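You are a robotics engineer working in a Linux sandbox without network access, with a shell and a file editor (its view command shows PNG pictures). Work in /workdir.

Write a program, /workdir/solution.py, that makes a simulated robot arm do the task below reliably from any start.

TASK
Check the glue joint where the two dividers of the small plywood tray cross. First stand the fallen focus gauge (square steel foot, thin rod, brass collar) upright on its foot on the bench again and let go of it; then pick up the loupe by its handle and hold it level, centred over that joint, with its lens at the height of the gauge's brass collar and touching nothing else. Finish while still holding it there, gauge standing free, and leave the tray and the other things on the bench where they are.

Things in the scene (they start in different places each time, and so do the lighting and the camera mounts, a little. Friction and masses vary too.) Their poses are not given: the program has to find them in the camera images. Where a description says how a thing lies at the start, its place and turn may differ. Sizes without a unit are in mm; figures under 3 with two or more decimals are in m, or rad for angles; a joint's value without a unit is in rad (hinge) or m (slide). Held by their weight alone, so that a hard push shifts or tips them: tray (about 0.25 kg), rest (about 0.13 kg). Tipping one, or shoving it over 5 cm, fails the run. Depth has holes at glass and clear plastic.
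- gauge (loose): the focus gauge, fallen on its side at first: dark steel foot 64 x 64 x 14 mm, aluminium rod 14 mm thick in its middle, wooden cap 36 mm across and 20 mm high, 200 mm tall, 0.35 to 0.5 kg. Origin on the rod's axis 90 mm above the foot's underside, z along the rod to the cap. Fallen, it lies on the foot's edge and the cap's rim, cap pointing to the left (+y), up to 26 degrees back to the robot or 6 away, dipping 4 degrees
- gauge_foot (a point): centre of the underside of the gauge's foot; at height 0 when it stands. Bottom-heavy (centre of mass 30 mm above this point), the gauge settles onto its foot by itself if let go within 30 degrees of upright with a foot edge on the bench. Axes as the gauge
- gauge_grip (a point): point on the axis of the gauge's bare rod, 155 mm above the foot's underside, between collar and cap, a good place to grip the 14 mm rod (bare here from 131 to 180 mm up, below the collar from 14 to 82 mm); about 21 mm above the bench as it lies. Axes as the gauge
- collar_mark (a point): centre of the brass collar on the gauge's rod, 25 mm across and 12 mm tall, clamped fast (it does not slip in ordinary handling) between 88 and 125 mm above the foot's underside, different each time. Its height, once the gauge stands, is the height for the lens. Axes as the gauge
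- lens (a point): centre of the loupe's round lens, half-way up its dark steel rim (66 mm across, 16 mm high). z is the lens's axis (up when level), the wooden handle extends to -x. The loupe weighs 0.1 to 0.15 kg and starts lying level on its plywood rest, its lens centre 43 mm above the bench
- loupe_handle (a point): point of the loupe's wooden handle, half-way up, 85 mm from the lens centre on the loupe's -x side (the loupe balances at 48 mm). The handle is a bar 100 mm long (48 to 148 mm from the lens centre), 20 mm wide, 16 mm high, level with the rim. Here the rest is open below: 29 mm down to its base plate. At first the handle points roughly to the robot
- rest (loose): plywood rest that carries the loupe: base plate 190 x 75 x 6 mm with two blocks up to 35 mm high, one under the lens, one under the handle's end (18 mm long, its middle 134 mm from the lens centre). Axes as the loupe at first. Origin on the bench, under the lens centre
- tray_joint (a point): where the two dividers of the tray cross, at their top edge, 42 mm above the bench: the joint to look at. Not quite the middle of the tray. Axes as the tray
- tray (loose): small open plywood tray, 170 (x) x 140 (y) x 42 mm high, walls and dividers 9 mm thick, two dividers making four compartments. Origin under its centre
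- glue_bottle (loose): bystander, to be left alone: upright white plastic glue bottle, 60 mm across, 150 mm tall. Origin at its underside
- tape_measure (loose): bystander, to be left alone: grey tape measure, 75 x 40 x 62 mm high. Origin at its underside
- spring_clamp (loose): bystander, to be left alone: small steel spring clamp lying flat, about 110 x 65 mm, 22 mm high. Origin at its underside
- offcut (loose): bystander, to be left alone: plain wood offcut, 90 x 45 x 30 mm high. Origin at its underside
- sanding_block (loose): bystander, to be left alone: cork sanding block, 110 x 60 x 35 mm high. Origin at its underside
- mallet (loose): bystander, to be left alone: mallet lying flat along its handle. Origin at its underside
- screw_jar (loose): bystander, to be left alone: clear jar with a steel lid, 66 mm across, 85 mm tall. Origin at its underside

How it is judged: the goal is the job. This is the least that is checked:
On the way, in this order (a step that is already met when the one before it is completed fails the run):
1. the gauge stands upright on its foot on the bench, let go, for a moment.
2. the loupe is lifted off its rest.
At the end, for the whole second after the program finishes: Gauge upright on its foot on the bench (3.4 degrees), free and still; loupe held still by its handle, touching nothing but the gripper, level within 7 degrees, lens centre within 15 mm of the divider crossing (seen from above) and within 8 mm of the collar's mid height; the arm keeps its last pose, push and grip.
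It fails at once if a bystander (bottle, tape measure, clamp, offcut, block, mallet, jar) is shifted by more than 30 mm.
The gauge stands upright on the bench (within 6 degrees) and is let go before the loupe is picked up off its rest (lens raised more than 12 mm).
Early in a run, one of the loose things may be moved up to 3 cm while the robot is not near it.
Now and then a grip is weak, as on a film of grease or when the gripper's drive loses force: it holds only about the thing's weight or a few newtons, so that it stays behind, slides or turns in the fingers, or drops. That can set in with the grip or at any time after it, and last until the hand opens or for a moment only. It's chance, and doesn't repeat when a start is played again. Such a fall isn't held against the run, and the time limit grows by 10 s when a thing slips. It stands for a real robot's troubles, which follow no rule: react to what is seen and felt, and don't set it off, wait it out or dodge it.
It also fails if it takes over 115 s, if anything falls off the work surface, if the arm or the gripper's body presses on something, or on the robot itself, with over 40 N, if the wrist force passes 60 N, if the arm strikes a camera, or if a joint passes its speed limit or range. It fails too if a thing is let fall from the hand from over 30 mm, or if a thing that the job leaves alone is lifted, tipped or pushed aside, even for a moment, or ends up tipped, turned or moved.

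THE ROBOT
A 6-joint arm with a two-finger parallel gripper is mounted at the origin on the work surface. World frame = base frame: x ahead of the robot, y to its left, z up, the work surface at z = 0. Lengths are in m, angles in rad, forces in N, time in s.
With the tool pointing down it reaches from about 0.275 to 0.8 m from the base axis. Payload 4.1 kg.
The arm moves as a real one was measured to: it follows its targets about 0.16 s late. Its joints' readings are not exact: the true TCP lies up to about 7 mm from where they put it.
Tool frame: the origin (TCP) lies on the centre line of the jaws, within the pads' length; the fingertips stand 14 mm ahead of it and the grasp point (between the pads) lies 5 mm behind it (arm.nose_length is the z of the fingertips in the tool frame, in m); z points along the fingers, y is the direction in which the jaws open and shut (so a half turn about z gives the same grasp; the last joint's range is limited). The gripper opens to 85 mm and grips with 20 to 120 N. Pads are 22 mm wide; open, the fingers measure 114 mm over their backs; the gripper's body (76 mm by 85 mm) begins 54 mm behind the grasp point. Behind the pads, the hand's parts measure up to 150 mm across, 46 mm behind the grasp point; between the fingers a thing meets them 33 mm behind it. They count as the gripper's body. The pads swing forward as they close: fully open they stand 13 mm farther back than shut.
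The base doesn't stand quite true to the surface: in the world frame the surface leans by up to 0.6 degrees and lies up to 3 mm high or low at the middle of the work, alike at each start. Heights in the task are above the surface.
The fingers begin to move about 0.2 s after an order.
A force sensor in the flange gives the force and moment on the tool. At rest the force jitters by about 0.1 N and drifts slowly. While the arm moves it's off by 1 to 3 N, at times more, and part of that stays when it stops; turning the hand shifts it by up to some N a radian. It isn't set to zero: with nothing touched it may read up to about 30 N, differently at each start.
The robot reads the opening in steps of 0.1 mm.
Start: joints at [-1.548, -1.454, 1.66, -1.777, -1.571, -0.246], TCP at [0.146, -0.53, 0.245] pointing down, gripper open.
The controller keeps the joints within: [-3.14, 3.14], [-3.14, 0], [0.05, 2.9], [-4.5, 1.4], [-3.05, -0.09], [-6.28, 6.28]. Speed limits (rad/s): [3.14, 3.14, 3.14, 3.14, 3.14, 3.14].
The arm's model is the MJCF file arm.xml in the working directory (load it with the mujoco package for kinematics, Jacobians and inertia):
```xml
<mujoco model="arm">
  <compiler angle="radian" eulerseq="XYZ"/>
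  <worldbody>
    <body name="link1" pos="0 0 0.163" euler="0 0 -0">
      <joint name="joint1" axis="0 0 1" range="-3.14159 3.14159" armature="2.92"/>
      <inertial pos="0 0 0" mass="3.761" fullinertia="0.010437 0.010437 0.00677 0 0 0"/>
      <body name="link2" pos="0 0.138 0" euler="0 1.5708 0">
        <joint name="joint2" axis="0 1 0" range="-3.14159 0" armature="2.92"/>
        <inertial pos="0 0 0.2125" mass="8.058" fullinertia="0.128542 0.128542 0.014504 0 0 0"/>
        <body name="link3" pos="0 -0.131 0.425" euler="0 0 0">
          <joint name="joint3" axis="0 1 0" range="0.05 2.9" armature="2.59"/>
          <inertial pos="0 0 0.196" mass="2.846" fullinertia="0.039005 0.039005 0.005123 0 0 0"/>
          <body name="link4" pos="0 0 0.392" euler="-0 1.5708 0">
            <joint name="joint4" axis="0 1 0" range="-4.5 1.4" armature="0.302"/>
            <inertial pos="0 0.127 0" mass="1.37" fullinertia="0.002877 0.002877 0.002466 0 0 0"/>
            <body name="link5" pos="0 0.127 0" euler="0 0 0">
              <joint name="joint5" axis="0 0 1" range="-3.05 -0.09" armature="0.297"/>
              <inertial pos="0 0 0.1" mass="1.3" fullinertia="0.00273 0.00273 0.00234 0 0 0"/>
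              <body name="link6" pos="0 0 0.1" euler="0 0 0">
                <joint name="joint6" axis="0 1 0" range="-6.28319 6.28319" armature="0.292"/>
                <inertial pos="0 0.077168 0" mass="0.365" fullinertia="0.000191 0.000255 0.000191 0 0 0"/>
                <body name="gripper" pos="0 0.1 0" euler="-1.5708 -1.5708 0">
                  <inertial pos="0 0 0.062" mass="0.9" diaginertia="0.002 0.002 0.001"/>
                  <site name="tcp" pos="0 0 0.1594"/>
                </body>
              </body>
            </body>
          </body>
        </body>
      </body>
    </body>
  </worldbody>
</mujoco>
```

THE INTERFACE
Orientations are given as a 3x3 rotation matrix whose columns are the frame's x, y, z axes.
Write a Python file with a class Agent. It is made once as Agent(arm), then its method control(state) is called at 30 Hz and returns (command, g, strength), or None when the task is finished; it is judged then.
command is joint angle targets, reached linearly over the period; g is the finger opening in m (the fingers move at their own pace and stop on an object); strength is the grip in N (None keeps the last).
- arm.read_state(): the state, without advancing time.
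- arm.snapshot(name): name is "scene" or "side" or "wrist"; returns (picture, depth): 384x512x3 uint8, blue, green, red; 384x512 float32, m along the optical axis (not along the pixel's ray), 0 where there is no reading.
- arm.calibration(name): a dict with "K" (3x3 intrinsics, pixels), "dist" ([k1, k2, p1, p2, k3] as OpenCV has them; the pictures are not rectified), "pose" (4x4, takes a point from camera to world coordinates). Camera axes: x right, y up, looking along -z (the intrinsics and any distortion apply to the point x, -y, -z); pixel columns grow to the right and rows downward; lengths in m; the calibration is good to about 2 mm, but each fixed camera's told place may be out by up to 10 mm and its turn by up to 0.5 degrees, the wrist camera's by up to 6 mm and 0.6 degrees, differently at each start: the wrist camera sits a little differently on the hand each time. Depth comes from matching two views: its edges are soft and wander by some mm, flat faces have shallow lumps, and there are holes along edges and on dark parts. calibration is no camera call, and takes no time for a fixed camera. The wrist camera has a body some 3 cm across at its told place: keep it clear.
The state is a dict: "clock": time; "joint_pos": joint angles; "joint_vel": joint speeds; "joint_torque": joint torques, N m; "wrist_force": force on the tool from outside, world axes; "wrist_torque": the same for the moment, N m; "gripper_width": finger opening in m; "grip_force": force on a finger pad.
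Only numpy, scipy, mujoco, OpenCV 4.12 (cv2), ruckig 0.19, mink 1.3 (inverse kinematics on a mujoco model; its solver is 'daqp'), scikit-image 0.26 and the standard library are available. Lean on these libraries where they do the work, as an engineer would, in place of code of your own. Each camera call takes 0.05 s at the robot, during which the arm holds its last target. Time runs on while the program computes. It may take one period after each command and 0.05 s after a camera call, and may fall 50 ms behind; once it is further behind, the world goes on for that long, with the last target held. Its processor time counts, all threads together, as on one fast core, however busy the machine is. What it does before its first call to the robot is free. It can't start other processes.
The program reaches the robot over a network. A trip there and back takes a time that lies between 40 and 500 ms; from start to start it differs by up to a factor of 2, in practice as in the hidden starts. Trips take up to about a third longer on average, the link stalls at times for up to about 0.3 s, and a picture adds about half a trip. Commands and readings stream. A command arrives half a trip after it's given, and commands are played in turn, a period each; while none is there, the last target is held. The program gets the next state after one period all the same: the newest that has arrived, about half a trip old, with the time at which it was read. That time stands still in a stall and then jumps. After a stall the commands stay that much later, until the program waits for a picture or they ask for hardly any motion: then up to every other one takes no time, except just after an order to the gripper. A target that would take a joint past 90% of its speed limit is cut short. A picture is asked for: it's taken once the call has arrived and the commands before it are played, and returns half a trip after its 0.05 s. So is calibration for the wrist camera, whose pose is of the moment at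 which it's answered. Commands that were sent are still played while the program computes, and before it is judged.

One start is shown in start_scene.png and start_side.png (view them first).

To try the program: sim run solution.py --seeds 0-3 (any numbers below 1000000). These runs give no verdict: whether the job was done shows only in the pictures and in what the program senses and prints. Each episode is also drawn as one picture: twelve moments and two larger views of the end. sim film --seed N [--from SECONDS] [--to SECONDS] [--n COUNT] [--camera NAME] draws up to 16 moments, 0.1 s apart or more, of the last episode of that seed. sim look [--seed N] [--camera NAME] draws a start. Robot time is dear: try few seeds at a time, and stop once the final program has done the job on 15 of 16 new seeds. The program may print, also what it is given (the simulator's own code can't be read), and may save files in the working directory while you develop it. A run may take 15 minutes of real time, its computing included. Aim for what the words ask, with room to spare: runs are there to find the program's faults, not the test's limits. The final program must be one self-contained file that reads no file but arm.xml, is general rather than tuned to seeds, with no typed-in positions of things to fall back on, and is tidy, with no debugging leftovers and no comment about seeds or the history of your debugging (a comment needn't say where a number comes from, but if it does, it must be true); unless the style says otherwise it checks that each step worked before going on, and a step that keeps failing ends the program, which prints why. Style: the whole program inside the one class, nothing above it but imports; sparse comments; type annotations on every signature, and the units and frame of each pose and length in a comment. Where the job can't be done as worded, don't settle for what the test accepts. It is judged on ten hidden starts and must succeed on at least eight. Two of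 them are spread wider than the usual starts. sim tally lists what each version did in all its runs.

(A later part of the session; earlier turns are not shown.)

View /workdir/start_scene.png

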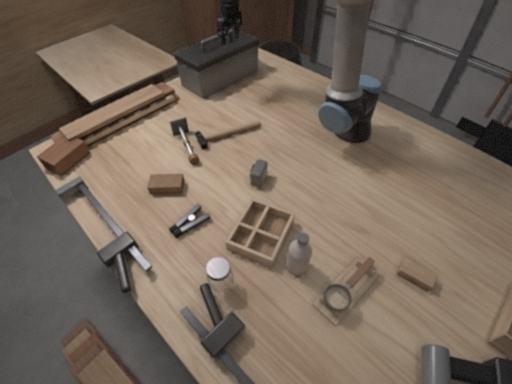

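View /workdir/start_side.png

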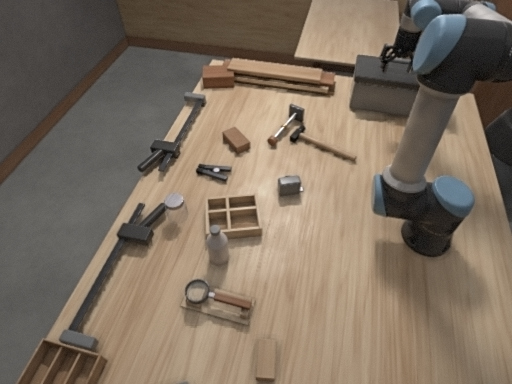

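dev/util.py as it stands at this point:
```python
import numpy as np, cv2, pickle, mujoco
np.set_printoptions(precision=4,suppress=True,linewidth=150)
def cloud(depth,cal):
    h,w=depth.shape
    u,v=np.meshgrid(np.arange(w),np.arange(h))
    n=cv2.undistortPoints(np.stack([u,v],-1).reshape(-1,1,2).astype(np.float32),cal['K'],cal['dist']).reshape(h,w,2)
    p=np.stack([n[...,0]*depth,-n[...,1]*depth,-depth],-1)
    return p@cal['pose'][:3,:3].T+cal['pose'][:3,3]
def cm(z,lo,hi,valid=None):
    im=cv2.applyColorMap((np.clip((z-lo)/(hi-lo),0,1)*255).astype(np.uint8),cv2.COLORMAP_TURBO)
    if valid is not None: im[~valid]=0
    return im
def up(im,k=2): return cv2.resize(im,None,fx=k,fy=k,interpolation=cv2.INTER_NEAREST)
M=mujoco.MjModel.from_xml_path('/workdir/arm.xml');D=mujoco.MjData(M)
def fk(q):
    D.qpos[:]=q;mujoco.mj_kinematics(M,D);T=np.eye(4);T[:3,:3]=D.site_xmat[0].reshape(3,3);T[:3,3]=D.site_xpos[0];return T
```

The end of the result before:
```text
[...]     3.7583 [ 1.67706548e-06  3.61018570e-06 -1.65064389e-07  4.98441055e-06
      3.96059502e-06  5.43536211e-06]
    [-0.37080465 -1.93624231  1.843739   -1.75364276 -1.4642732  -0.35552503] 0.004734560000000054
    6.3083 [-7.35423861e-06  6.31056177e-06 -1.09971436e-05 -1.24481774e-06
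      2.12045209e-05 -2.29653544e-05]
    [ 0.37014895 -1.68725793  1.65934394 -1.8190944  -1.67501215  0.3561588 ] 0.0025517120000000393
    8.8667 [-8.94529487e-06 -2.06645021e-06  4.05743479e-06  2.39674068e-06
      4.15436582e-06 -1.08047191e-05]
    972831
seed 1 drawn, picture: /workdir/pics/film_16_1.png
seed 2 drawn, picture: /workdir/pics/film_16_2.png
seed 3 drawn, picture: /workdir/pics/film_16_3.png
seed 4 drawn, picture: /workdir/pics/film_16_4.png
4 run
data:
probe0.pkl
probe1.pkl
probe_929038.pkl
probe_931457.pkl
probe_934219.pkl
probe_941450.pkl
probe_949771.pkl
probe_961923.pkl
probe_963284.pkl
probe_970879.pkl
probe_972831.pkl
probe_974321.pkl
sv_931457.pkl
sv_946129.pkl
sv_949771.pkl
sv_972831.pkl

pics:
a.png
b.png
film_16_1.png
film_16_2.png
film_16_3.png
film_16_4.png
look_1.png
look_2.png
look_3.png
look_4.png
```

```bash
cd /workdir; cat > dev/v3.py <<'E'
from util import *
import glob
for j,f in enumerate(sorted(glob.glob('data/sv*.pkl'))):
    out,log=pickle.load(open(f,'rb'))
    rows=[]
    for im,dep,cal,st,q in out:
        mt=np.linalg.inv(fk(st['joint_pos']))@cal['pose']
        Pw=cloud(dep,cal);P=Pw[dep>0.2]
        A=np.c_[P[:,:2]-[.5,0],np.ones(len(P))];c=np.zeros(3)
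        for t in (.02,.008,.004,.003):
            k=abs(P[:,2]-A@c)<t;c=np.linalg.lstsq(A[k],P[k,2],rcond=None)[0]
        print(mt[:3,3],mt[:3,2],'plane',c,(P[k,2]-A[k]@c).std(),st['wrist_force'])
        rows.append(np.vstack([im,cm(Pw[...,2],-.01,.08,dep>0)]))
    if j==2: cv2.imwrite('pics/a.png',cv2.resize(np.hstack(rows[1:]),None,fx=1.3,fy=1.3))
    if j==0: 
        for q,st in log[::6]: print(round(st['clock'],2),(q-st['joint_pos'])[0].round(4),st['wrist_force'],st['wrist_torque'])
cv2.imwrite('pics/b.png',np.vstack([up(pickle.load(open(f,'rb'))[0][1][0][240:,40:440],3) for f in sorted(glob.glob('data/sv*.pkl'))]))
E
python3 dev/v3.py
```

View /workdir/pics/a.png

View /workdir/pics/b.png

```text
[ 0.0748  0.0037 -0.1287] [ 0.2905 -0.0013 -0.9569] plane [-0.0129  0.0053 -0.0025] 0.0008227423307297871 [ -0.5374  -4.0431 -16.1379]
[ 0.0748  0.0037 -0.1287] [ 0.2905 -0.0013 -0.9569] plane [-0.0068  0.0032 -0.0012] 0.0010027715840168318 [ -0.8321  -2.9182 -15.9639]
[ 0.0748  0.0037 -0.1287] [ 0.2905 -0.0013 -0.9569] plane [-0.0056  0.0028 -0.0002] 0.0010078932618411245 [ -0.9729  -2.8803 -15.4833]
[ 0.0748  0.0037 -0.1287] [ 0.2905 -0.0013 -0.9569] plane [-0.0037  0.0035  0.0014] 0.0009930552904529077 [ -1.1527  -2.2911 -16.0907]
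0.0 0.0 [ -0.456   -3.843  -15.9585] [ 0.076  -0.2427  0.0578]
0.72 0.0053 [ -0.6849  -4.0139 -16.1756] [ 0.0697 -0.2472  0.0543]
0.92 0.0359 [ -0.5647  -4.4389 -16.1603] [ 0.0815 -0.2294  0.0738]
1.12 0.096 [ -0.9272  -4.9971 -15.3362] [ 0.0708 -0.1665  0.0753]
1.32 0.1621 [ -1.7158  -5.11   -16.9732] [ 0.0667 -0.1444  0.0514]
1.52 0.2154 [  0.4569  -3.7171 -16.8092] [ 0.105  -0.1023  0.0457]
1.72 0.2352 [ -0.24    -4.7138 -17.8169] [ 0.1611 -0.0658  0.0522]
1.92 0.2177 [ -1.4305  -3.9572 -14.229 ] [0.2261 0.0138 0.0336]
2.12 0.1678 [ -0.2434  -2.2272 -16.6039] [0.3014 0.1056 0.0296]
2.32 0.0999 [  0.0084  -2.3659 -15.7569] [0.3234 0.217  0.0225]
2.52 0.0371 [ -0.8565  -1.995  -15.4399] [0.3354 0.3206 0.0294]
2.73 0.0073 [  0.4283  -1.8685 -15.6446] [0.2936 0.3756 0.0275]
2.92 0.0007 [ -0.7787  -2.2906 -16.2753] [ 0.2732  0.4035 -0.0072]
3.73 0.0223 [ -0.8967  -2.899  -16.1053] [ 0.2655  0.4023 -0.003 ]
3.96 0.1301 [ -0.9681  -3.1005 -16.3005] [ 0.2202  0.414  -0.014 ]
4.16 0.2818 [ -2.971   -4.0198 -15.41  ] [ 0.0926  0.4432 -0.0569]
4.34 0.3612 [ -0.1164  -3.5231 -15.417 ] [ 0.0926  0.3739 -0.0382]
4.56 0.285 [  0.8394  -2.192  -16.2917] [0.1994 0.3324 0.0013]
4.75 0.1407 [ -0.3872  -1.5459 -15.9308] [0.3958 0.3702 0.0294]
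4.96 0.0307 [ -1.9939  -1.7609 -16.6525] [0.4101 0.4507 0.0356]
5.16 0.0029 [ -1.1643  -2.6877 -15.4874] [0.2874 0.436  0.0204]
6.0 0.0284 [ -1.0572  -2.6887 -15.3752] [ 0.2535  0.4179 -0.0014]
6.19 0.1659 [ -1.4877  -2.855  -15.0162] [ 0.2301  0.4032 -0.0134]
6.41 0.3581 [ -1.579   -3.9152 -16.1906] [ 0.1209  0.4531 -0.0365]
6.61 0.4472 [ -1.3015  -4.2618 -17.3695] [ 0.1065  0.3702 -0.0538]
6.8 0.3684 [  1.9898  -2.0877 -16.1812] [ 0.2097  0.3172 -0.0151]
6.99 0.1835 [ -0.2862  -2.9724 -15.4285] [0.3377 0.3443 0.0152]
7.21 0.0389 [ -1.3276  -0.9311 -15.3302] [0.4194 0.4475 0.0401]
[ 0.0748  0.0037 -0.1287] [ 0.2905 -0.0013 -0.9569] plane [-0.0066  0.0101  0.0013] 0.0008323580850350718 [  1.7024 -10.9611  -4.5318]
[ 0.0748  0.0037 -0.1287] [ 0.2905 -0.0013 -0.9569] plane [-0.0096  0.0082 -0.0015] 0.0010092601745429548 [ 1.5906 -5.4314 -3.893 ]
[ 0.0748  0.0037 -0.1287] [ 0.2905 -0.0013 -0.9569] plane [-0.0086  0.0077 -0.0019] 0.0010099959210047376 [ 1.1783 -5.8748 -3.937 ]
[ 0.0748  0.0037 -0.1287] [ 0.2905 -0.0013 -0.9569] plane [-0.0066  0.0083 -0.0016] 0.0009962997403340967 [ 2.097  -5.7799 -3.5923]
[ 0.0748  0.0037 -0.1287] [ 0.2905 -0.0013 -0.9569] plane [-0.0045  0.011   0.0068] 0.0008259436917523827 [5.3194 0.0365 1.1745]
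[ 0.0748  0.0037 -0.1287] [ 0.2905 -0.0013 -0.9569] plane [-0.0098  0.011   0.0054] 0.001000328892556839 [ 3.1551 -0.3386 -0.436 ]
[ 0.0748  0.0037 -0.1287] [ 0.2905 -0.0013 -0.9569] plane [-0.0087  0.0107  0.0042] 0.000998492187592343 [4.1398 0.6576 0.9107]
[ 0.0748  0.0037 -0.1287] [ 0.2905 -0.0013 -0.9569] plane [-0.0067  0.0114  0.0037] 0.0009847946736718325 [ 3.6999  0.1995 -0.2925]
[ 0.0748  0.0037 -0.1287] [ 0.2905 -0.0013 -0.9569] plane [-0.0071  0.01   -0.0031] 0.0008486163607208189 [-13.7664  -1.3897  -3.4826]
[ 0.0748  0.0037 -0.1287] [ 0.2905 -0.0013 -0.9569] plane [-0.0101  0.007  -0.0043] 0.0010088730226878605 [-9.1262 -1.8865 -3.4344]
[ 0.0748  0.0037 -0.1287] [ 0.2905 -0.0013 -0.9569] plane [-0.0089  0.0067 -0.0043] 0.0010048548080258402 [-9.8905 -2.4499 -4.1469]
[ 0.0748  0.0037 -0.1287] [ 0.2905 -0.0013 -0.9569] plane [-0.0071  0.0074 -0.0038] 0.0010002630490421088 [-9.6864 -2.2639 -4.3073]
```

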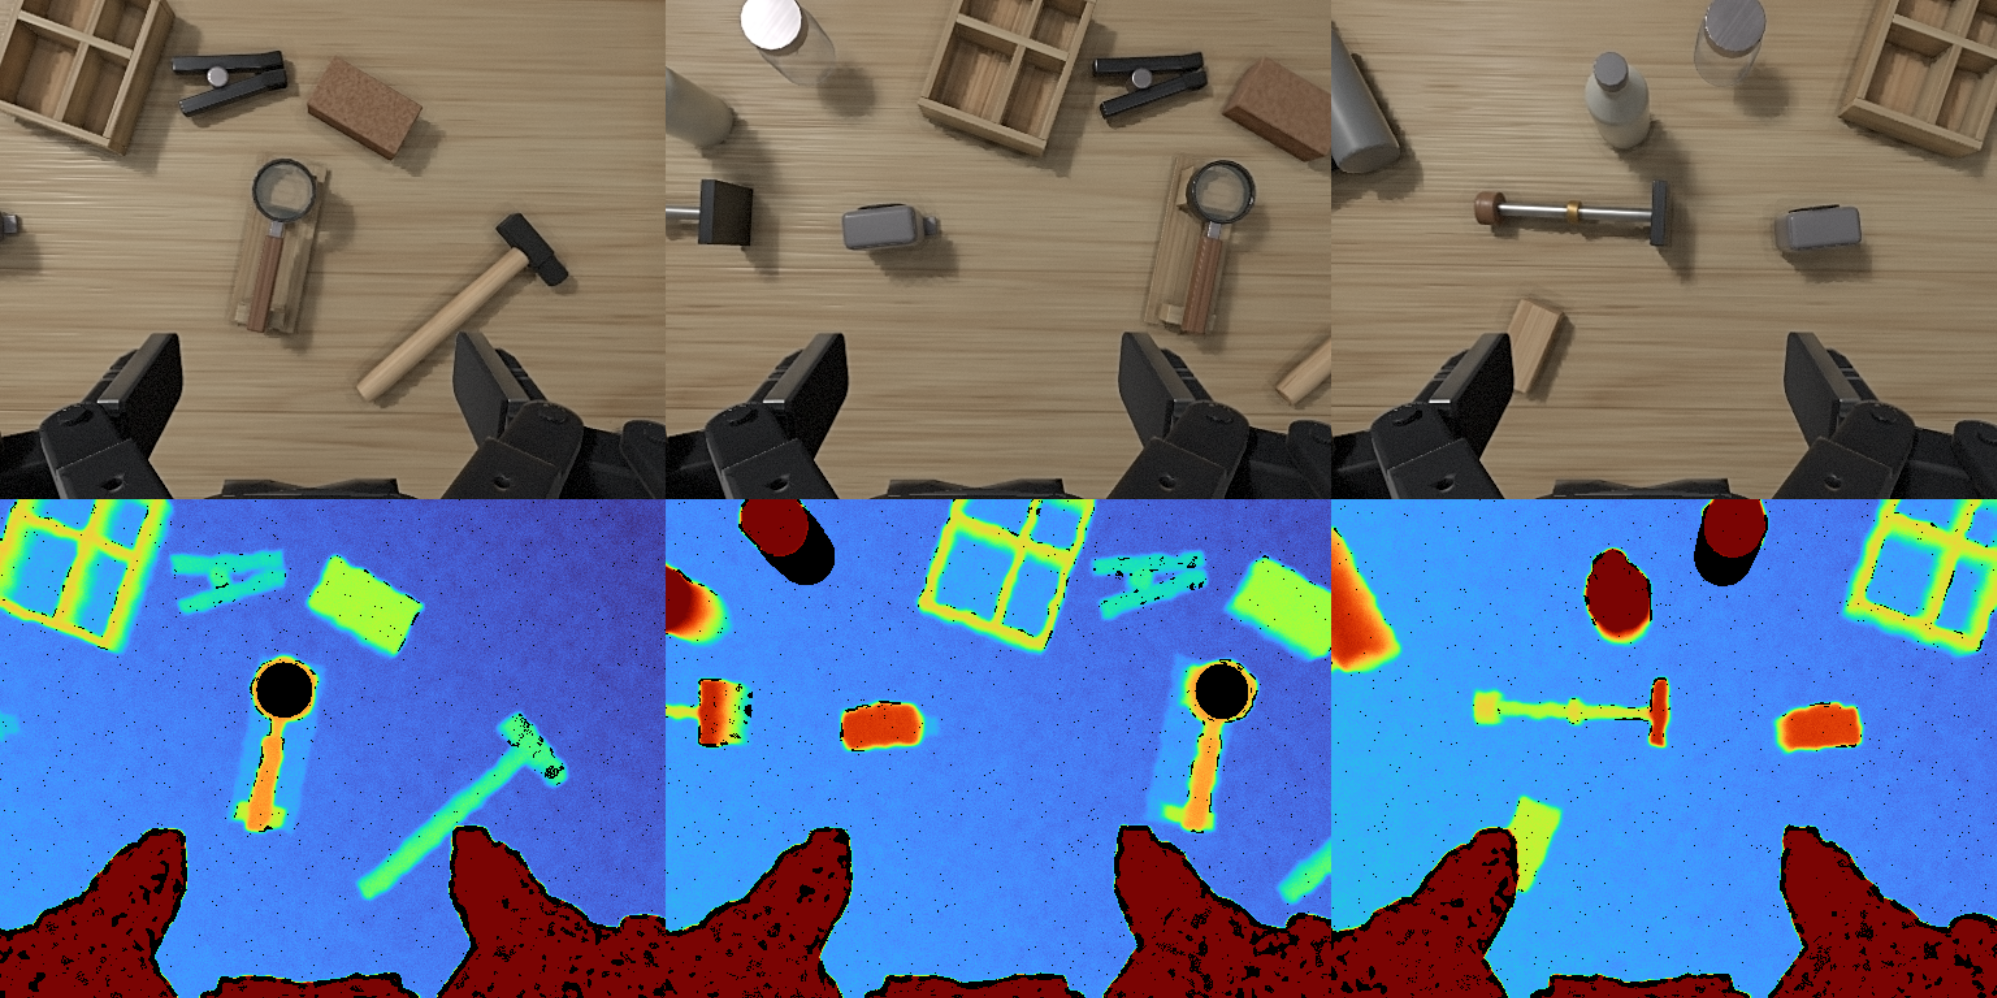

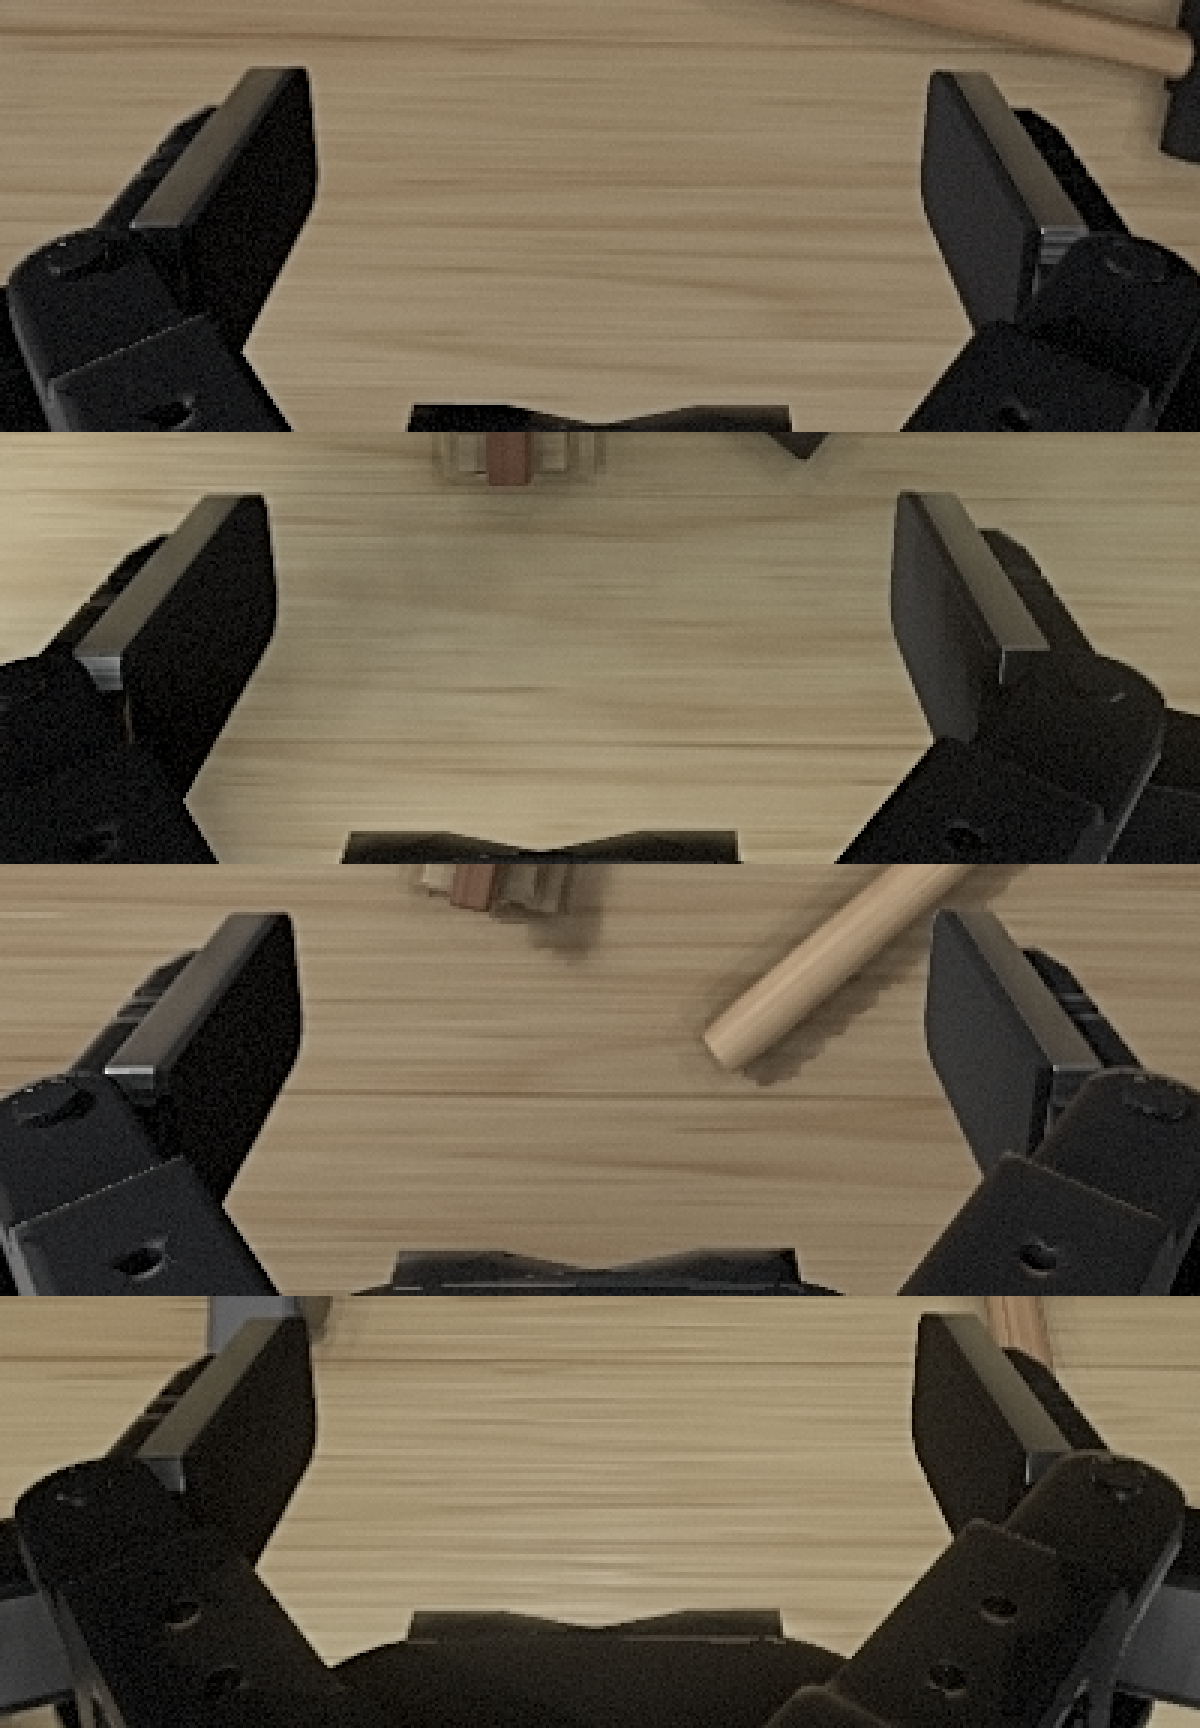

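```bash
cd /workdir; cat > dev/v4.py <<'E'
from util import *
import glob
d0=pickle.load(open('data/probe0.pkl','rb'));cal=d0['wrist'][2]
mount=np.linalg.inv(fk(d0['st']['joint_pos']))@cal['pose']
res=[];ims=[]
for f in sorted(glob.glob('data/probe*.pkl')):
    d=pickle.load(open(f,'rb'));im,dep=d['wrist'][:2]
    g=cv2.cvtColor(im,cv2.COLOR_BGR2GRAY)
    near=cv2.dilate(((dep>0)&(dep<.17)).astype(np.uint8),np.ones((15,15)))>0
    dark=(g<.65*np.median(g[200:330,180:320]))&near
    dark=cv2.morphologyEx(dark.astype(np.uint8),cv2.MORPH_OPEN,np.ones((2,2)))>0 if 0 else dark
    px=[]
    for sl,sg in ((slice(0,256),1),(slice(256,512),-1)):
        m=np.zeros_like(dark);m[:,sl]=dark[:,sl]
        top=np.flatnonzero(m.sum(1)>=3)[0]
        rows=np.arange(top+4,top+24)
        e=[(np.flatnonzero(m[r])*sg).max()*sg+.5*sg for r in rows]
        px.append([np.polyval(np.polyfit(rows,e,1),top-.5),top-.5])
    n=cv2.undistortPoints(np.array(px)[:,None],cal['K'],cal['dist'])[:,0]
    r=np.c_[n[:,0],-n[:,1],-np.ones(2)]@mount[:3,:3].T
    tips=np.array([[.011,-.0427,.001],[.011,.0427,.001]])
    A=np.zeros((6,5));A[:3,:3]=A[3:,:3]=np.eye(3);A[:3,3]=r[0];A[3:,4]=r[1]
    c=np.linalg.lstsq(A,tips.ravel(),rcond=None)[0]
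    off=c[:3]-mount[:3,3];res.append(off)
    cal2=dict(cal,pose=mount.copy());cal2['pose'][:3,3]=c[:3]
    Pt=cloud(dep,cal2); u,v=px[0]; p=Pt[int(v)+12:int(v)+30,int(u)-26:int(u)-16].reshape(-1,3)
    cal2['pose']=fk(d['st']['joint_pos'])@cal2['pose'];P=cloud(dep,cal2)[220:260,200:300,2]
    print(np.array(px).ravel().round(1),off*1e3,np.linalg.norm(off).round(4),np.median(P).round(4),np.median(p,0))
    v=im.copy();v[dark]//=2;v[dark,2]+=100
    for p in px: cv2.circle(v,(int(p[0]),int(p[1])),1,(0,255,0),-1)
    ims.append(up(v[230:320,80:400]))
print(np.mean(res,0),np.std(res,0))
cv2.imwrite('pics/a.png',np.vstack([np.hstack(ims[i:i+3]) for i in range(0,12,3)]))
E
python3 dev/v4.py
```

View /workdir/pics/a.png

```text
[127.3 260.5 339.1 259.5] [3.4389 4.1342 1.7564] 0.0057 -0.0025 [ 0.0122 -0.0443 -0.0165]
[140.4 256.5 354.  262.5] [ 2.6133 -1.4375  2.9042] 0.0042 0.0008 [ 0.0115 -0.0458 -0.0144]
[142.8 255.5 356.1 255.5] [ 1.1964 -2.399   2.2252] 0.0035 -0.0005 [ 0.0127 -0.0447 -0.0174]
Traceback (most recent call last):
  File "/workdir/dev/v4.py", line 17, in <module>
    e=[(np.flatnonzero(m[r])*sg).max()*sg+.5*sg for r in rows]
       ~~~~~~~~~~~~~~~~~~~~~~~~~~~~~^^
ValueError: zero-size array to reduction operation maximum which has no identity
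```

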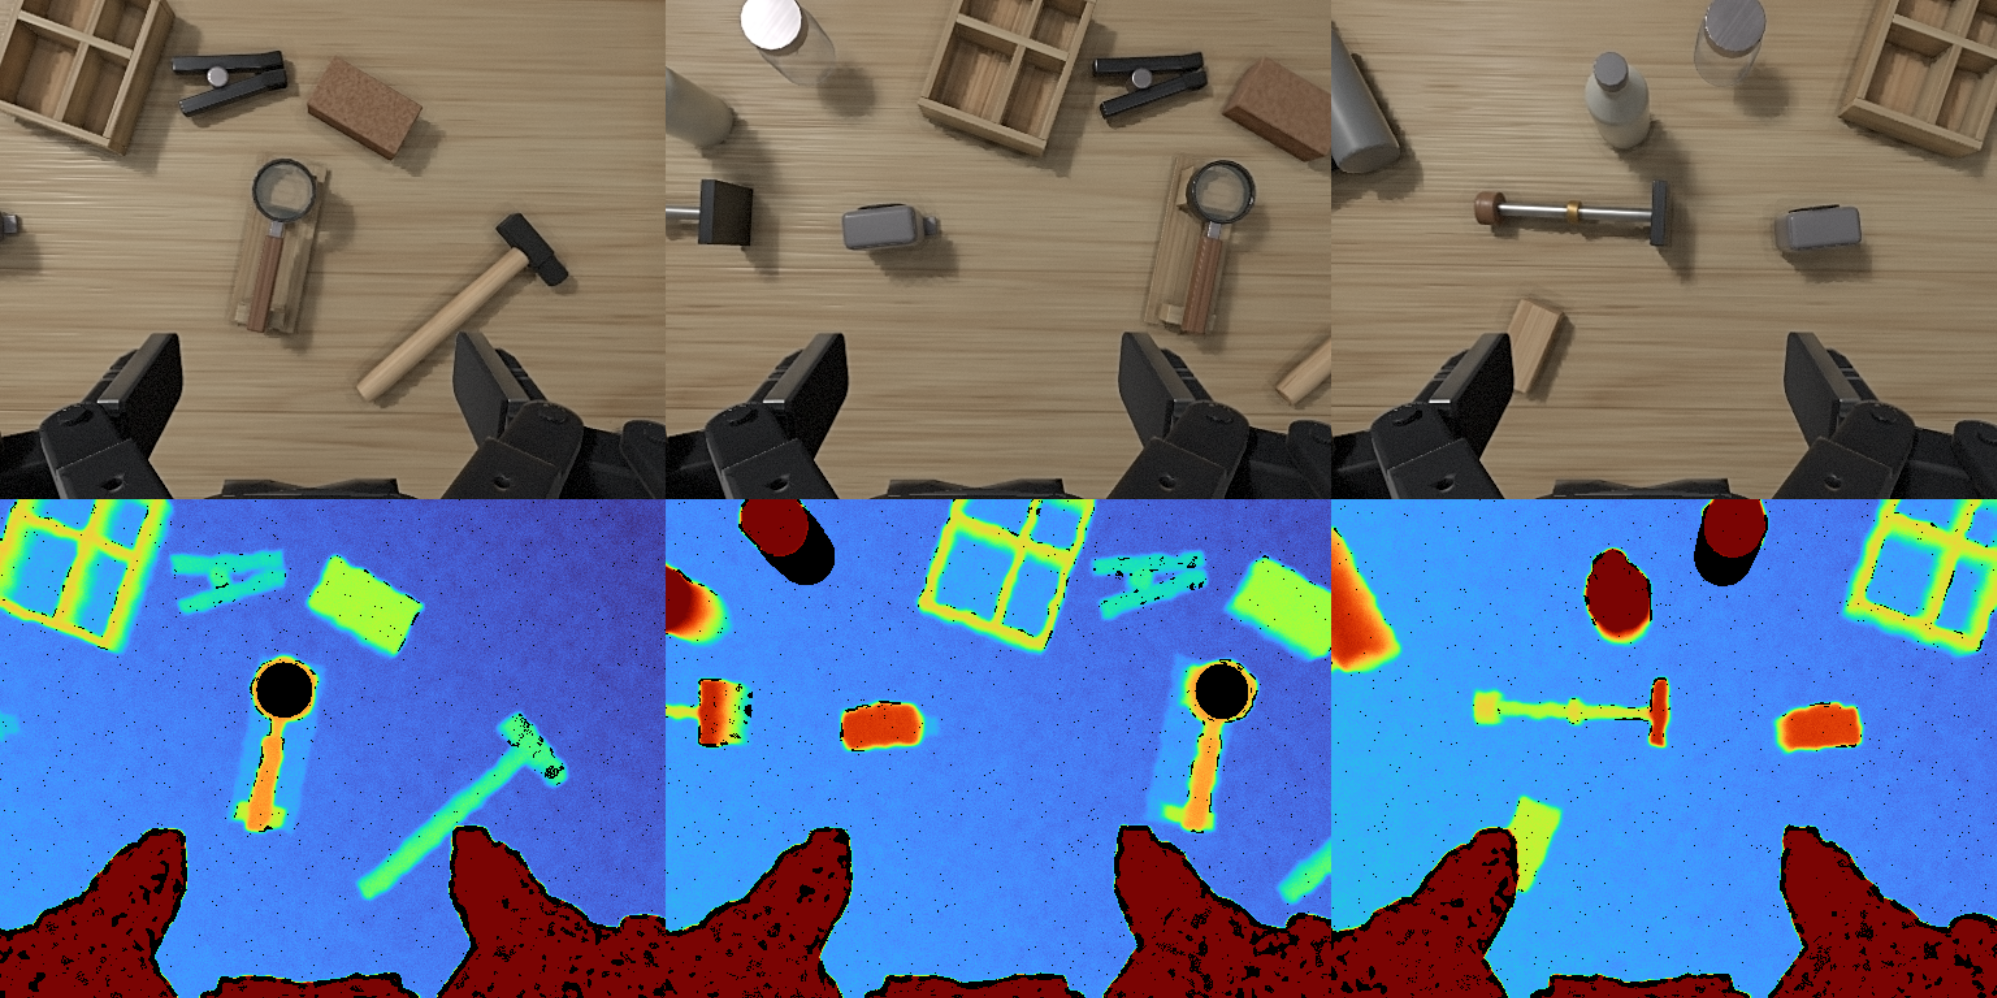

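```bash
cd /workdir; cat > dev/v5.py <<'E'
from util import *
import glob
ims=[up(pickle.load(open(f,'rb'))['wrist'][0][220:384,80:400]) for f in sorted(glob.glob('data/probe*.pkl'))]
cv2.imwrite('pics/a.png',np.vstack([np.hstack(ims[i:i+3]) for i in range(0,12,3)]))
E
python3 dev/v5.py
```

View /workdir/pics/a.png

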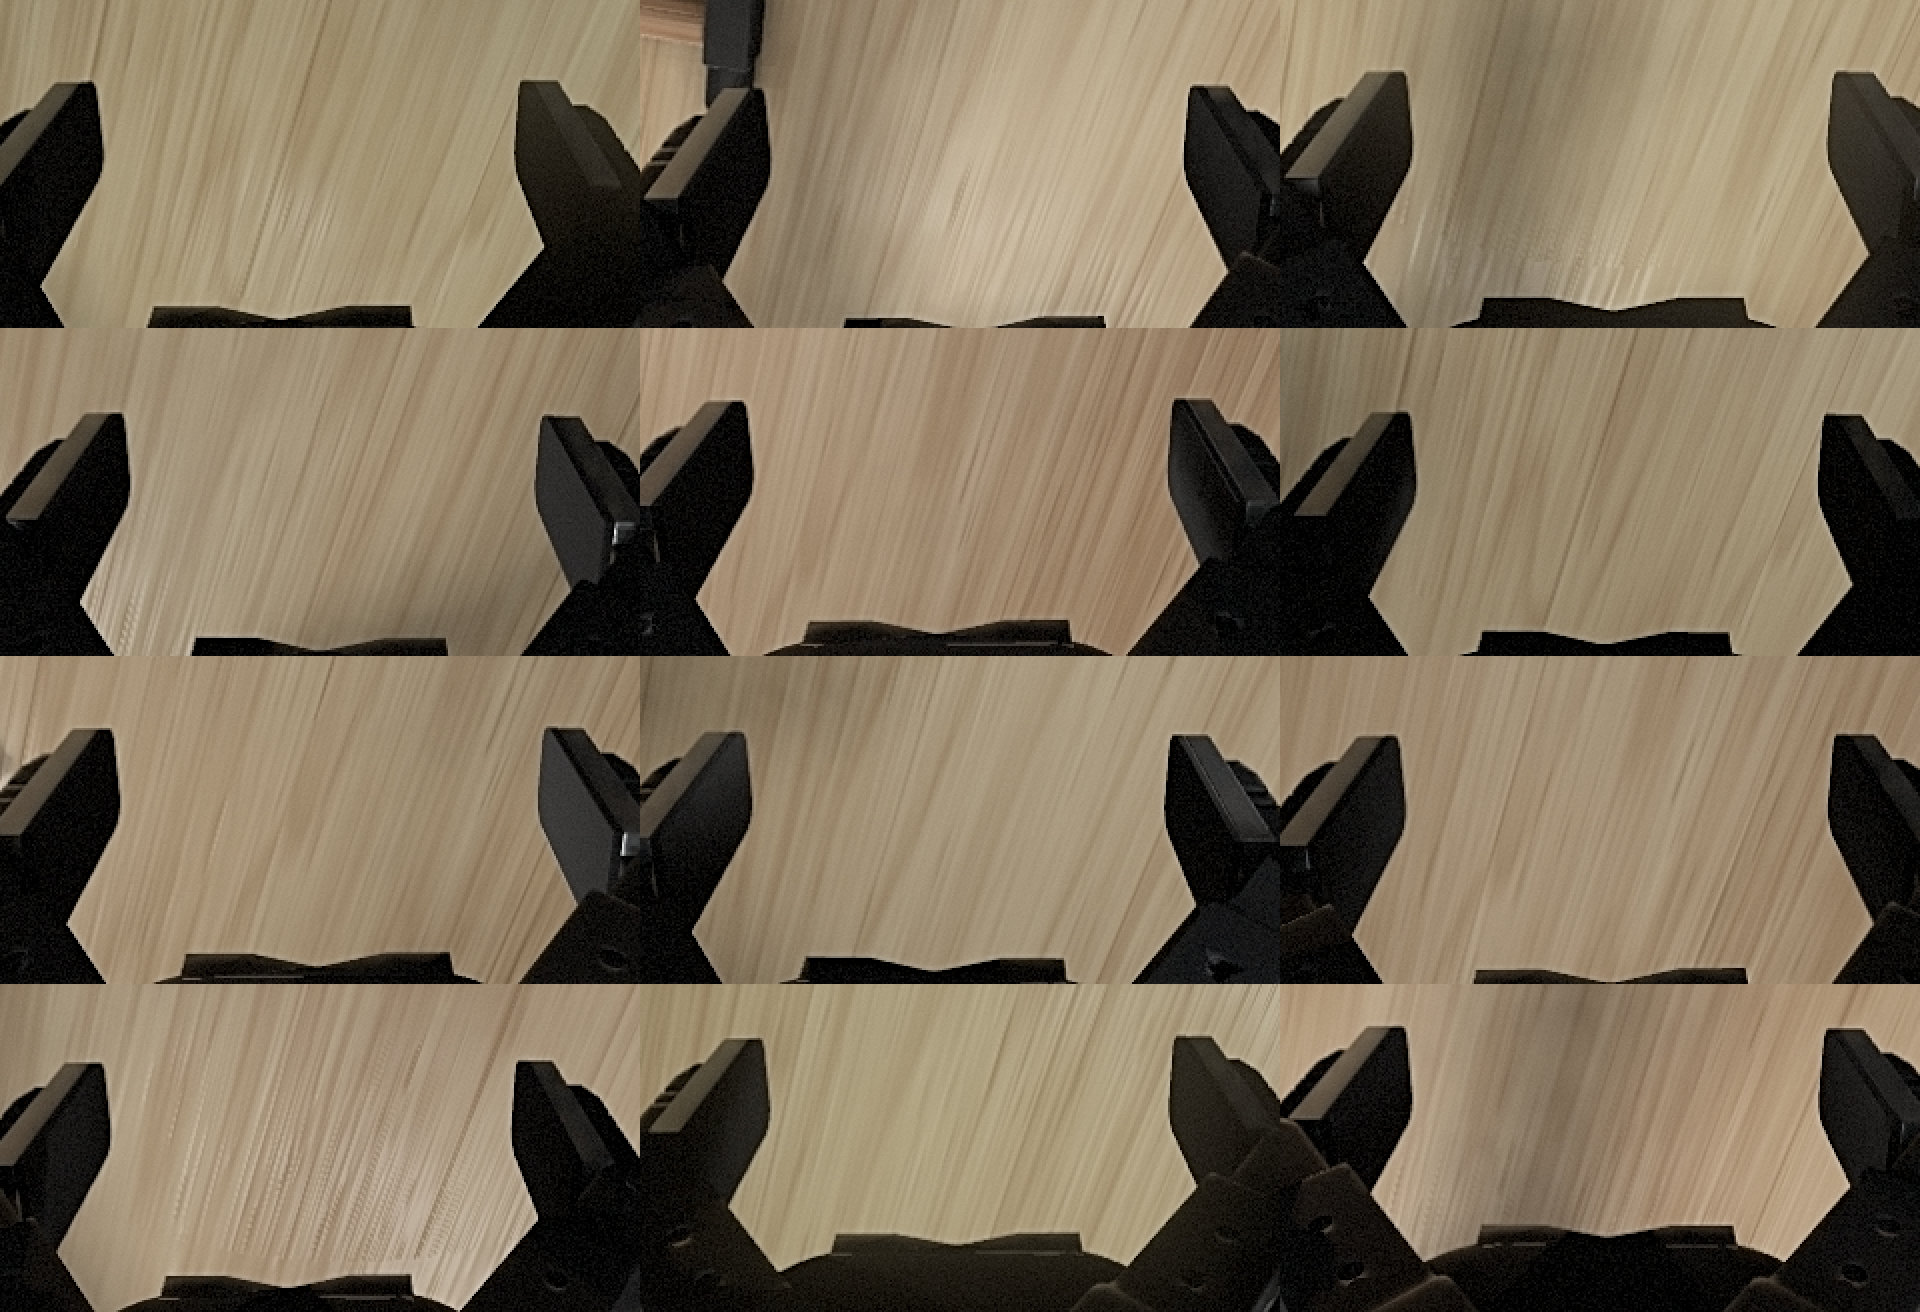

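```bash
cd /workdir; python3 - <<'E'
s=open('dev/v4.py').read()
s=s.replace("top=np.flatnonzero","n_,lab,stt,_=cv2.connectedComponentsWithStats(m.astype(np.uint8));m=lab==1+stt[1:,4].argmax()\n        top=np.flatnonzero")
open('dev/v4.py','w').write(s)
E
python3 dev/v4.py
```

```text
[127.3 260.5 339.1 259.5] [3.4389 4.1342 1.7564] 0.0057 -0.0025 [ 0.0122 -0.0443 -0.0165]
[140.4 256.5 354.  262.5] [ 2.6133 -1.4375  2.9042] 0.0042 0.0008 [ 0.0115 -0.0458 -0.0144]
[142.8 255.5 356.1 255.5] [ 1.1964 -2.399   2.2252] 0.0035 -0.0005 [ 0.0127 -0.0447 -0.0174]
[141.2 261.5 350.1 263.5] [ 5.336  -0.7916  0.3046] 0.0054 -0.0003 [ 0.0131 -0.0447 -0.0171]
[132.5 256.5 345.5 254.5] [1.3224 1.7467 1.9769] 0.003 0.0004 [ 0.0128 -0.0438 -0.0174]
[144.7 261.5 351.  262.5] [ 5.9931 -1.6726 -1.3547] 0.0064 -0.0009 [ 0.0127 -0.0453 -0.0171]
[135.8 255.5 351.4 255.5] [ 0.5579 -0.0994  3.4769] 0.0035 0.0 [ 0.0127 -0.0442 -0.0173]
[132.6 257.5 344.9 258.5] [2.5041 1.9047 1.8387] 0.0036 -0.0015 [ 0.0129 -0.0441 -0.0168]
[138.8 259.5 356.6 258.5] [ 1.2017 -1.7517  5.1857] 0.0056 -0.002 [ 0.0126 -0.0445 -0.0172]
[131.4 258.5 337.6 257.5] [ 4.4761  3.8226 -1.9637] 0.0062 -0.0017 [ 0.0127 -0.044  -0.0182]
[141.3 246.5 346.3 245.5] [ 0.0437 -0.005  -4.0818] 0.0041 -0.0007 [ 0.0122 -0.0443 -0.0185]
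[142.  240.5 352.1 241.5] [-3.4153 -1.396  -1.4985] 0.004 0.0005 [ 0.0127 -0.0439 -0.0186]
[0.0021 0.0002 0.0009] [0.0025 0.0021 0.0025]
```

```bash
cd /workdir; cat > solution.py <<'E'
from collections.abc import Callable, Generator
from itertools import product
from types import SimpleNamespace
from typing import Any

import cv2
import mink
import mujoco
import numpy as np
import ruckig
from scipy.interpolate import PchipInterpolator
from scipy.optimize import least_squares
from scipy.spatial import cKDTree
from scipy.spatial.transform import Rotation


class Agent:
    """Stands the focus gauge up, then holds the loupe over the tray's joint at collar height.

    Units are m, rad, N and s throughout. A pose is a 4x4 matrix. Frames:
      base   the robot's base, as the joint readings give it
      bench  the base frame levelled so that the surface last seen is z = 0
      tool   TCP, z along the fingers, y along the jaws, camera on the +x side
      gauge  centre of the foot's underside, z along the rod; lying, x points up
      loupe  lens centre, z along its axis, handle to -x
      tray   under its centre, x along its long side
    Spheres are rows of (x, y, z, radius). Steps that take robot time are generators of
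    joint targets.
    """

    PERIOD = 1 / 30  # s
    MAP_ORIGIN = np.array([0.0, -0.81])  # m, bench frame
    MAP_CELL = 0.003  # m
    MAP_SHAPE = (310, 540)
    SURVEY = ((0.45, -0.39), (0.52, -0.13), (0.52, 0.13), (0.45, 0.39))  # camera x, y: m, bench frame
    SAFE_HEIGHT = 0.33  # m, TCP above the bench
    AMPLE = 0.03  # m, clearance that counts as free

    JAWS_OPEN, JAWS_ROD, JAWS_HANDLE = 0.085, 0.04, 0.046  # m, openings
    ROD, HANDLE = 0.014, 0.02  # m, widths between the pads
    GAUGE_DIP = np.radians(4.3)  # of the lying rod
    GAUGE_HOVER = 0.016  # m, foot above the bench before it is set down
    LENS_ON_REST = 0.043  # m, above the bench
    GLASS_RADIUS, GLASS_TOP = 0.028, 0.004  # m, loupe frame
    TRAY_TOP = 0.042  # m, above the bench
    TRAY_WALLS = np.array([0.0805, 0.0655])  # m, tray frame, to the walls' centre lines

    def __init__(self, arm: Any) -> None:
        self.arm = arm
        self.model = mujoco.MjModel.from_xml_path("arm.xml")
        self.data = mujoco.MjData(self.model)
        self.configuration = mink.Configuration(self.model)
        self.reach = mink.FrameTask("tcp", "site", 1.0, 0.3, lm_damping=1e-2)
        self.limits = [mink.ConfigurationLimit(self.model)]
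        self.links = {  # spheres: m, each link's frame
            "link1": self._chain((0, 0, -0.1), (0, 0, 0.02), 0.08, 3),
            "link2": self._chain((0, 0, 0), (0, 0, 0.425), 0.062, 8),
            "link3": self._chain((0, 0, 0), (0, 0, 0.392), 0.052, 9),
            "link4": self._chain((0, -0.02, 0), (0, 0.127, 0), 0.052, 4),
            "link5": self._chain((0, 0, -0.02), (0, 0, 0.1), 0.05, 4),
            "link6": self._chain((0, -0.02, 0), (0, 0.07, 0), 0.048, 3),
        }
        self.gauge_body = np.vstack(  # spheres: m, gauge frame
            [self._chain((x, -0.025, 0.007), (x, 0.025, 0.007), 0.009, 4) for x in (-0.025, 0, 0.025)]
            + [self._chain((0, 0, 0.035), (0, 0, 0.165), 0.012, 6), [[0, 0, 0.19, 0.02]]])
        self.loupe_body = np.vstack(  # spheres: m, loupe frame
            [[[0.025 * np.cos(a), 0.025 * np.sin(a), 0, 0.011] for a in np.arange(8) * np.pi / 4],
             self._chain((-0.04, 0, 0), (-0.14, 0, 0), 0.012, 6)])
        self.level = np.eye(4)  # pose of the bench frame in the base frame
        self.heights = np.zeros(self.MAP_SHAPE)  # m, above the bench
        self.cells = self.MAP_ORIGIN + self.MAP_CELL * np.moveaxis(np.indices(self.MAP_SHAPE), 0, -1)
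        self.opening, self.strength = self.JAWS_OPEN, 40.0
        self.state: dict[str, Any] = {}
        self.script = self._job()

    def control(self, state: dict[str, Any]) -> tuple[np.ndarray, float, float] | None:
        self.state = state
        try:
            return next(self.script), self.opening, self.strength
        except StopIteration:
            return None
        except RuntimeError as reason:
            print(f"Stopped: {reason}")
            return None

    # ---- The job

    def _job(self) -> Generator:
        self.q = np.array(self.state["joint_pos"])
        views = yield from self._first_survey()
        tray, loupe = self._match_tray(), self._match_loupe(views)
        if tray is None or loupe is None:
            views = yield from self._survey()
            tray, loupe = self._match_tray(), self._match_loupe(views)
        if tray is None or loupe is None:
            raise RuntimeError("cannot find the " + ("tray" if tray is None else "loupe"))
        keep_off = np.array([tray[:3, 3], loupe[:3, 3], self._apply(loupe, [-0.11, 0, 0])])
        collar = yield from self._stand_gauge(keep_off)
        yield from self._present_loupe(loupe, tray, collar)
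        print(f"Done: gauge standing, lens held over the joint {collar * 1000:.0f} mm above the bench")

    def _stand_gauge(self, keep_off: np.ndarray) -> Generator:
        """Returns the collar's height (m, gauge frame). keep_off: points, m, bench frame."""
        for _ in range(5):
            gauge = self._match_gauge()
            if gauge is None:
                yield from self._survey()
                gauge = self._match_gauge()
            if gauge is None:
                raise RuntimeError("cannot find the gauge")
            heading = np.arctan2(-gauge[1, 2], -gauge[0, 2])
            view = yield from self._look_down(self._apply(gauge, [0, 0, 0.1]), 0.38, heading)
            gauge = self._fit_gauge(view, self._match_gauge())
            collar = None if gauge is None else self._measure_collar(view, gauge)
            if collar is None:
                print("The gauge or its collar is not clear in the picture")
                continue
            spot = yield from self._raise_gauge(gauge, collar, keep_off)
            if spot is not None and (yield from self._check_standing(spot)):
                return collar
            print("The gauge is not standing yet")
        raise RuntimeError("could not stand the gauge up")

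    def _raise_gauge(self, gauge: np.ndarray, collar: float, keep_off: np.ndarray) -> Generator:
        """One try. Returns where the gauge was let go (m, bench frame), or None if it wasn't gripped.

        gauge: pose, bench frame. collar: m, gauge frame.
        """
        plan = self._plan_gauge(gauge, collar, keep_off)
        self.opening = self.JAWS_ROD
        yield from self._travel(self._lookout(gauge @ plan.grip))
        seen = self._fit_gauge((yield from self._look()), gauge)
        if seen is None or np.linalg.norm(seen[:3, 3] - gauge[:3, 3]) > 0.01:
            return None
        carry = self._gauge_path(seen, plan.spot, plan.turn, plan.hop) @ plan.grip
        gripped = yield from self._grasp(carry[0], self.ROD, 100.0)
        self._erase(seen, self.gauge_body, 0.012)
        if gripped and (yield from self._move(carry[1:], 0.16, 0.8, 25.0, self.ROD)):
            # A light grip lets the foot lie down flat and limits the push on the bench.
            self.strength = 20.0
            yield from self._wait(0.7)
            floor = self._pose((0, 0, -self.GAUGE_HOVER - 0.004)) @ carry[-1]
            yield from self._move([floor], 0.006, 0.8, 4.5)
        held = self._hand() @ np.linalg.inv(plan.grip)
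        yield from self._release(0.06)
        yield from self._wait(0.3)
        yield from self._move(self._way_out(self._hand()), 0.25)
        return self._apply(held, [0, 0, 0.06]) * [1, 1, 0]

    def _check_standing(self, spot: np.ndarray) -> Generator:
        """Whether the gauge is upright on the bench near spot (m, bench frame)."""
        self.opening = self.JAWS_OPEN
        for _ in range(2):
            view = yield from self._look_down(spot - [0.05, 0, 0], 0.5, 0.0)
            near = np.linalg.norm(view.points[:, :2] - spot[:2], axis=1) < 0.2
            cap = view.points[near & (np.abs(view.points[:, 2] - 0.2) < 0.012)]
            if len(cap) < 100:
                return False
            top = np.median(cap, axis=0)
            low = view.points[np.abs(view.points[:, 2] - 0.014) < 0.004, :2]
            foot = low[np.linalg.norm(low - top[:2], axis=1) < 0.05]
            if len(foot) > 300 and abs(top[2] - 0.2) < 0.005:
                return True
            spot = top * [1, 1, 0]
        raise RuntimeError("the gauge is up but not flat on the bench")

    def _present_loupe(self, loupe: np.ndarray | None, tray: np.ndarray, height: float) -> Generator:
        """loupe, tray: rough poses, bench frame. height: m, of the lens above the bench."""
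        for _ in range(5):
            tray, cross = yield from self._locate_tray(tray)
            loupe, grip = yield from self._locate_loupe(loupe)
            if (yield from self._grasp(loupe @ grip, self.HANDLE, 60.0)):
                self._erase(loupe, self.loupe_body, 0.006)
                if (yield from self._carry_loupe(loupe, grip, tray, cross, height)):
                    return
                if self._holding(self.HANDLE):
                    print("The loupe is loose in the fingers: putting it back")
                    yield from self._put_back(loupe, grip)
                else:
                    print("The loupe has slipped out")
            yield from self._release(self.JAWS_HANDLE)
            yield from self._move([self._pose((0, 0, 0.1)) @ self._hand()], 0.2)
            self.opening = self.JAWS_OPEN
            view = yield from self._look_down(self._hand()[:3, 3] + [0.05, 0, 0], 0.5, 0.0)
            loupe = self._match_loupe([view])
        raise RuntimeError("could not hold the loupe over the joint")

    def _locate_tray(self, tray: np.ndarray) -> Generator:
        """Returns the tray's pose (bench frame) and the dividers' crossing (x, y: m, tray frame)."""
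        for _ in range(3):
            view = yield from self._look_down(tray[:3, 3] - [0.03, 0, 0], 0.42, 0.0)
            match = self._match_tray()
            if match is not None:
                tray = match
                cross = self._find_cross(view, tray)
                fitted = self._fit_tray(view, tray, cross)
                if fitted is not None:
                    return fitted, self._find_cross(view, fitted)
        raise RuntimeError("cannot make out the tray's dividers")

    def _locate_loupe(self, loupe: np.ndarray | None) -> Generator:
        """Ends just above the handle. Returns the loupe's pose (bench frame) and the tool's (loupe frame)."""
        for _ in range(4):
            if loupe is None:
                self.opening = self.JAWS_OPEN
                loupe = self._match_loupe((yield from self._survey()))
                if loupe is None:
                    continue
            self.opening = self.JAWS_HANDLE
            yield from self._travel(self._lookout(loupe @ self._plan_loupe_grip(loupe)))
            expected, loupe = loupe, self._match_loupe([(yield from self._look())])
            if loupe is not None and np.linalg.norm(loupe[:3, 3] - expected[:3, 3]) < 0.015:
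                return loupe, self._plan_loupe_grip(loupe)
        raise RuntimeError("cannot find the loupe")

    def _carry_loupe(self, loupe: np.ndarray, grip: np.ndarray, tray: np.ndarray, cross: np.ndarray,
                     height: float) -> Generator:
        """Whether the lens ends up steady over the joint.

        loupe, tray: poses, bench frame. grip: tool pose, loupe frame. cross: m, tray frame.
        height: m, of the lens above the bench.
        """
        if not (yield from self._move([self._pose((0, 0, 0.02)) @ loupe @ grip], 0.08, held=self.HANDLE)):
            return False
        first = self._fit_grip((yield from self._look(False)), grip)
        if first is None or not self._close(first, grip, 0.008, np.radians(6)):
            return False
        goal = self._apply(tray, [*cross, height])
        route = self._plan_carry(first, goal)
        if not (yield from self._move(route @ first, 0.16, 0.8, 15.0, self.HANDLE)):
            return False
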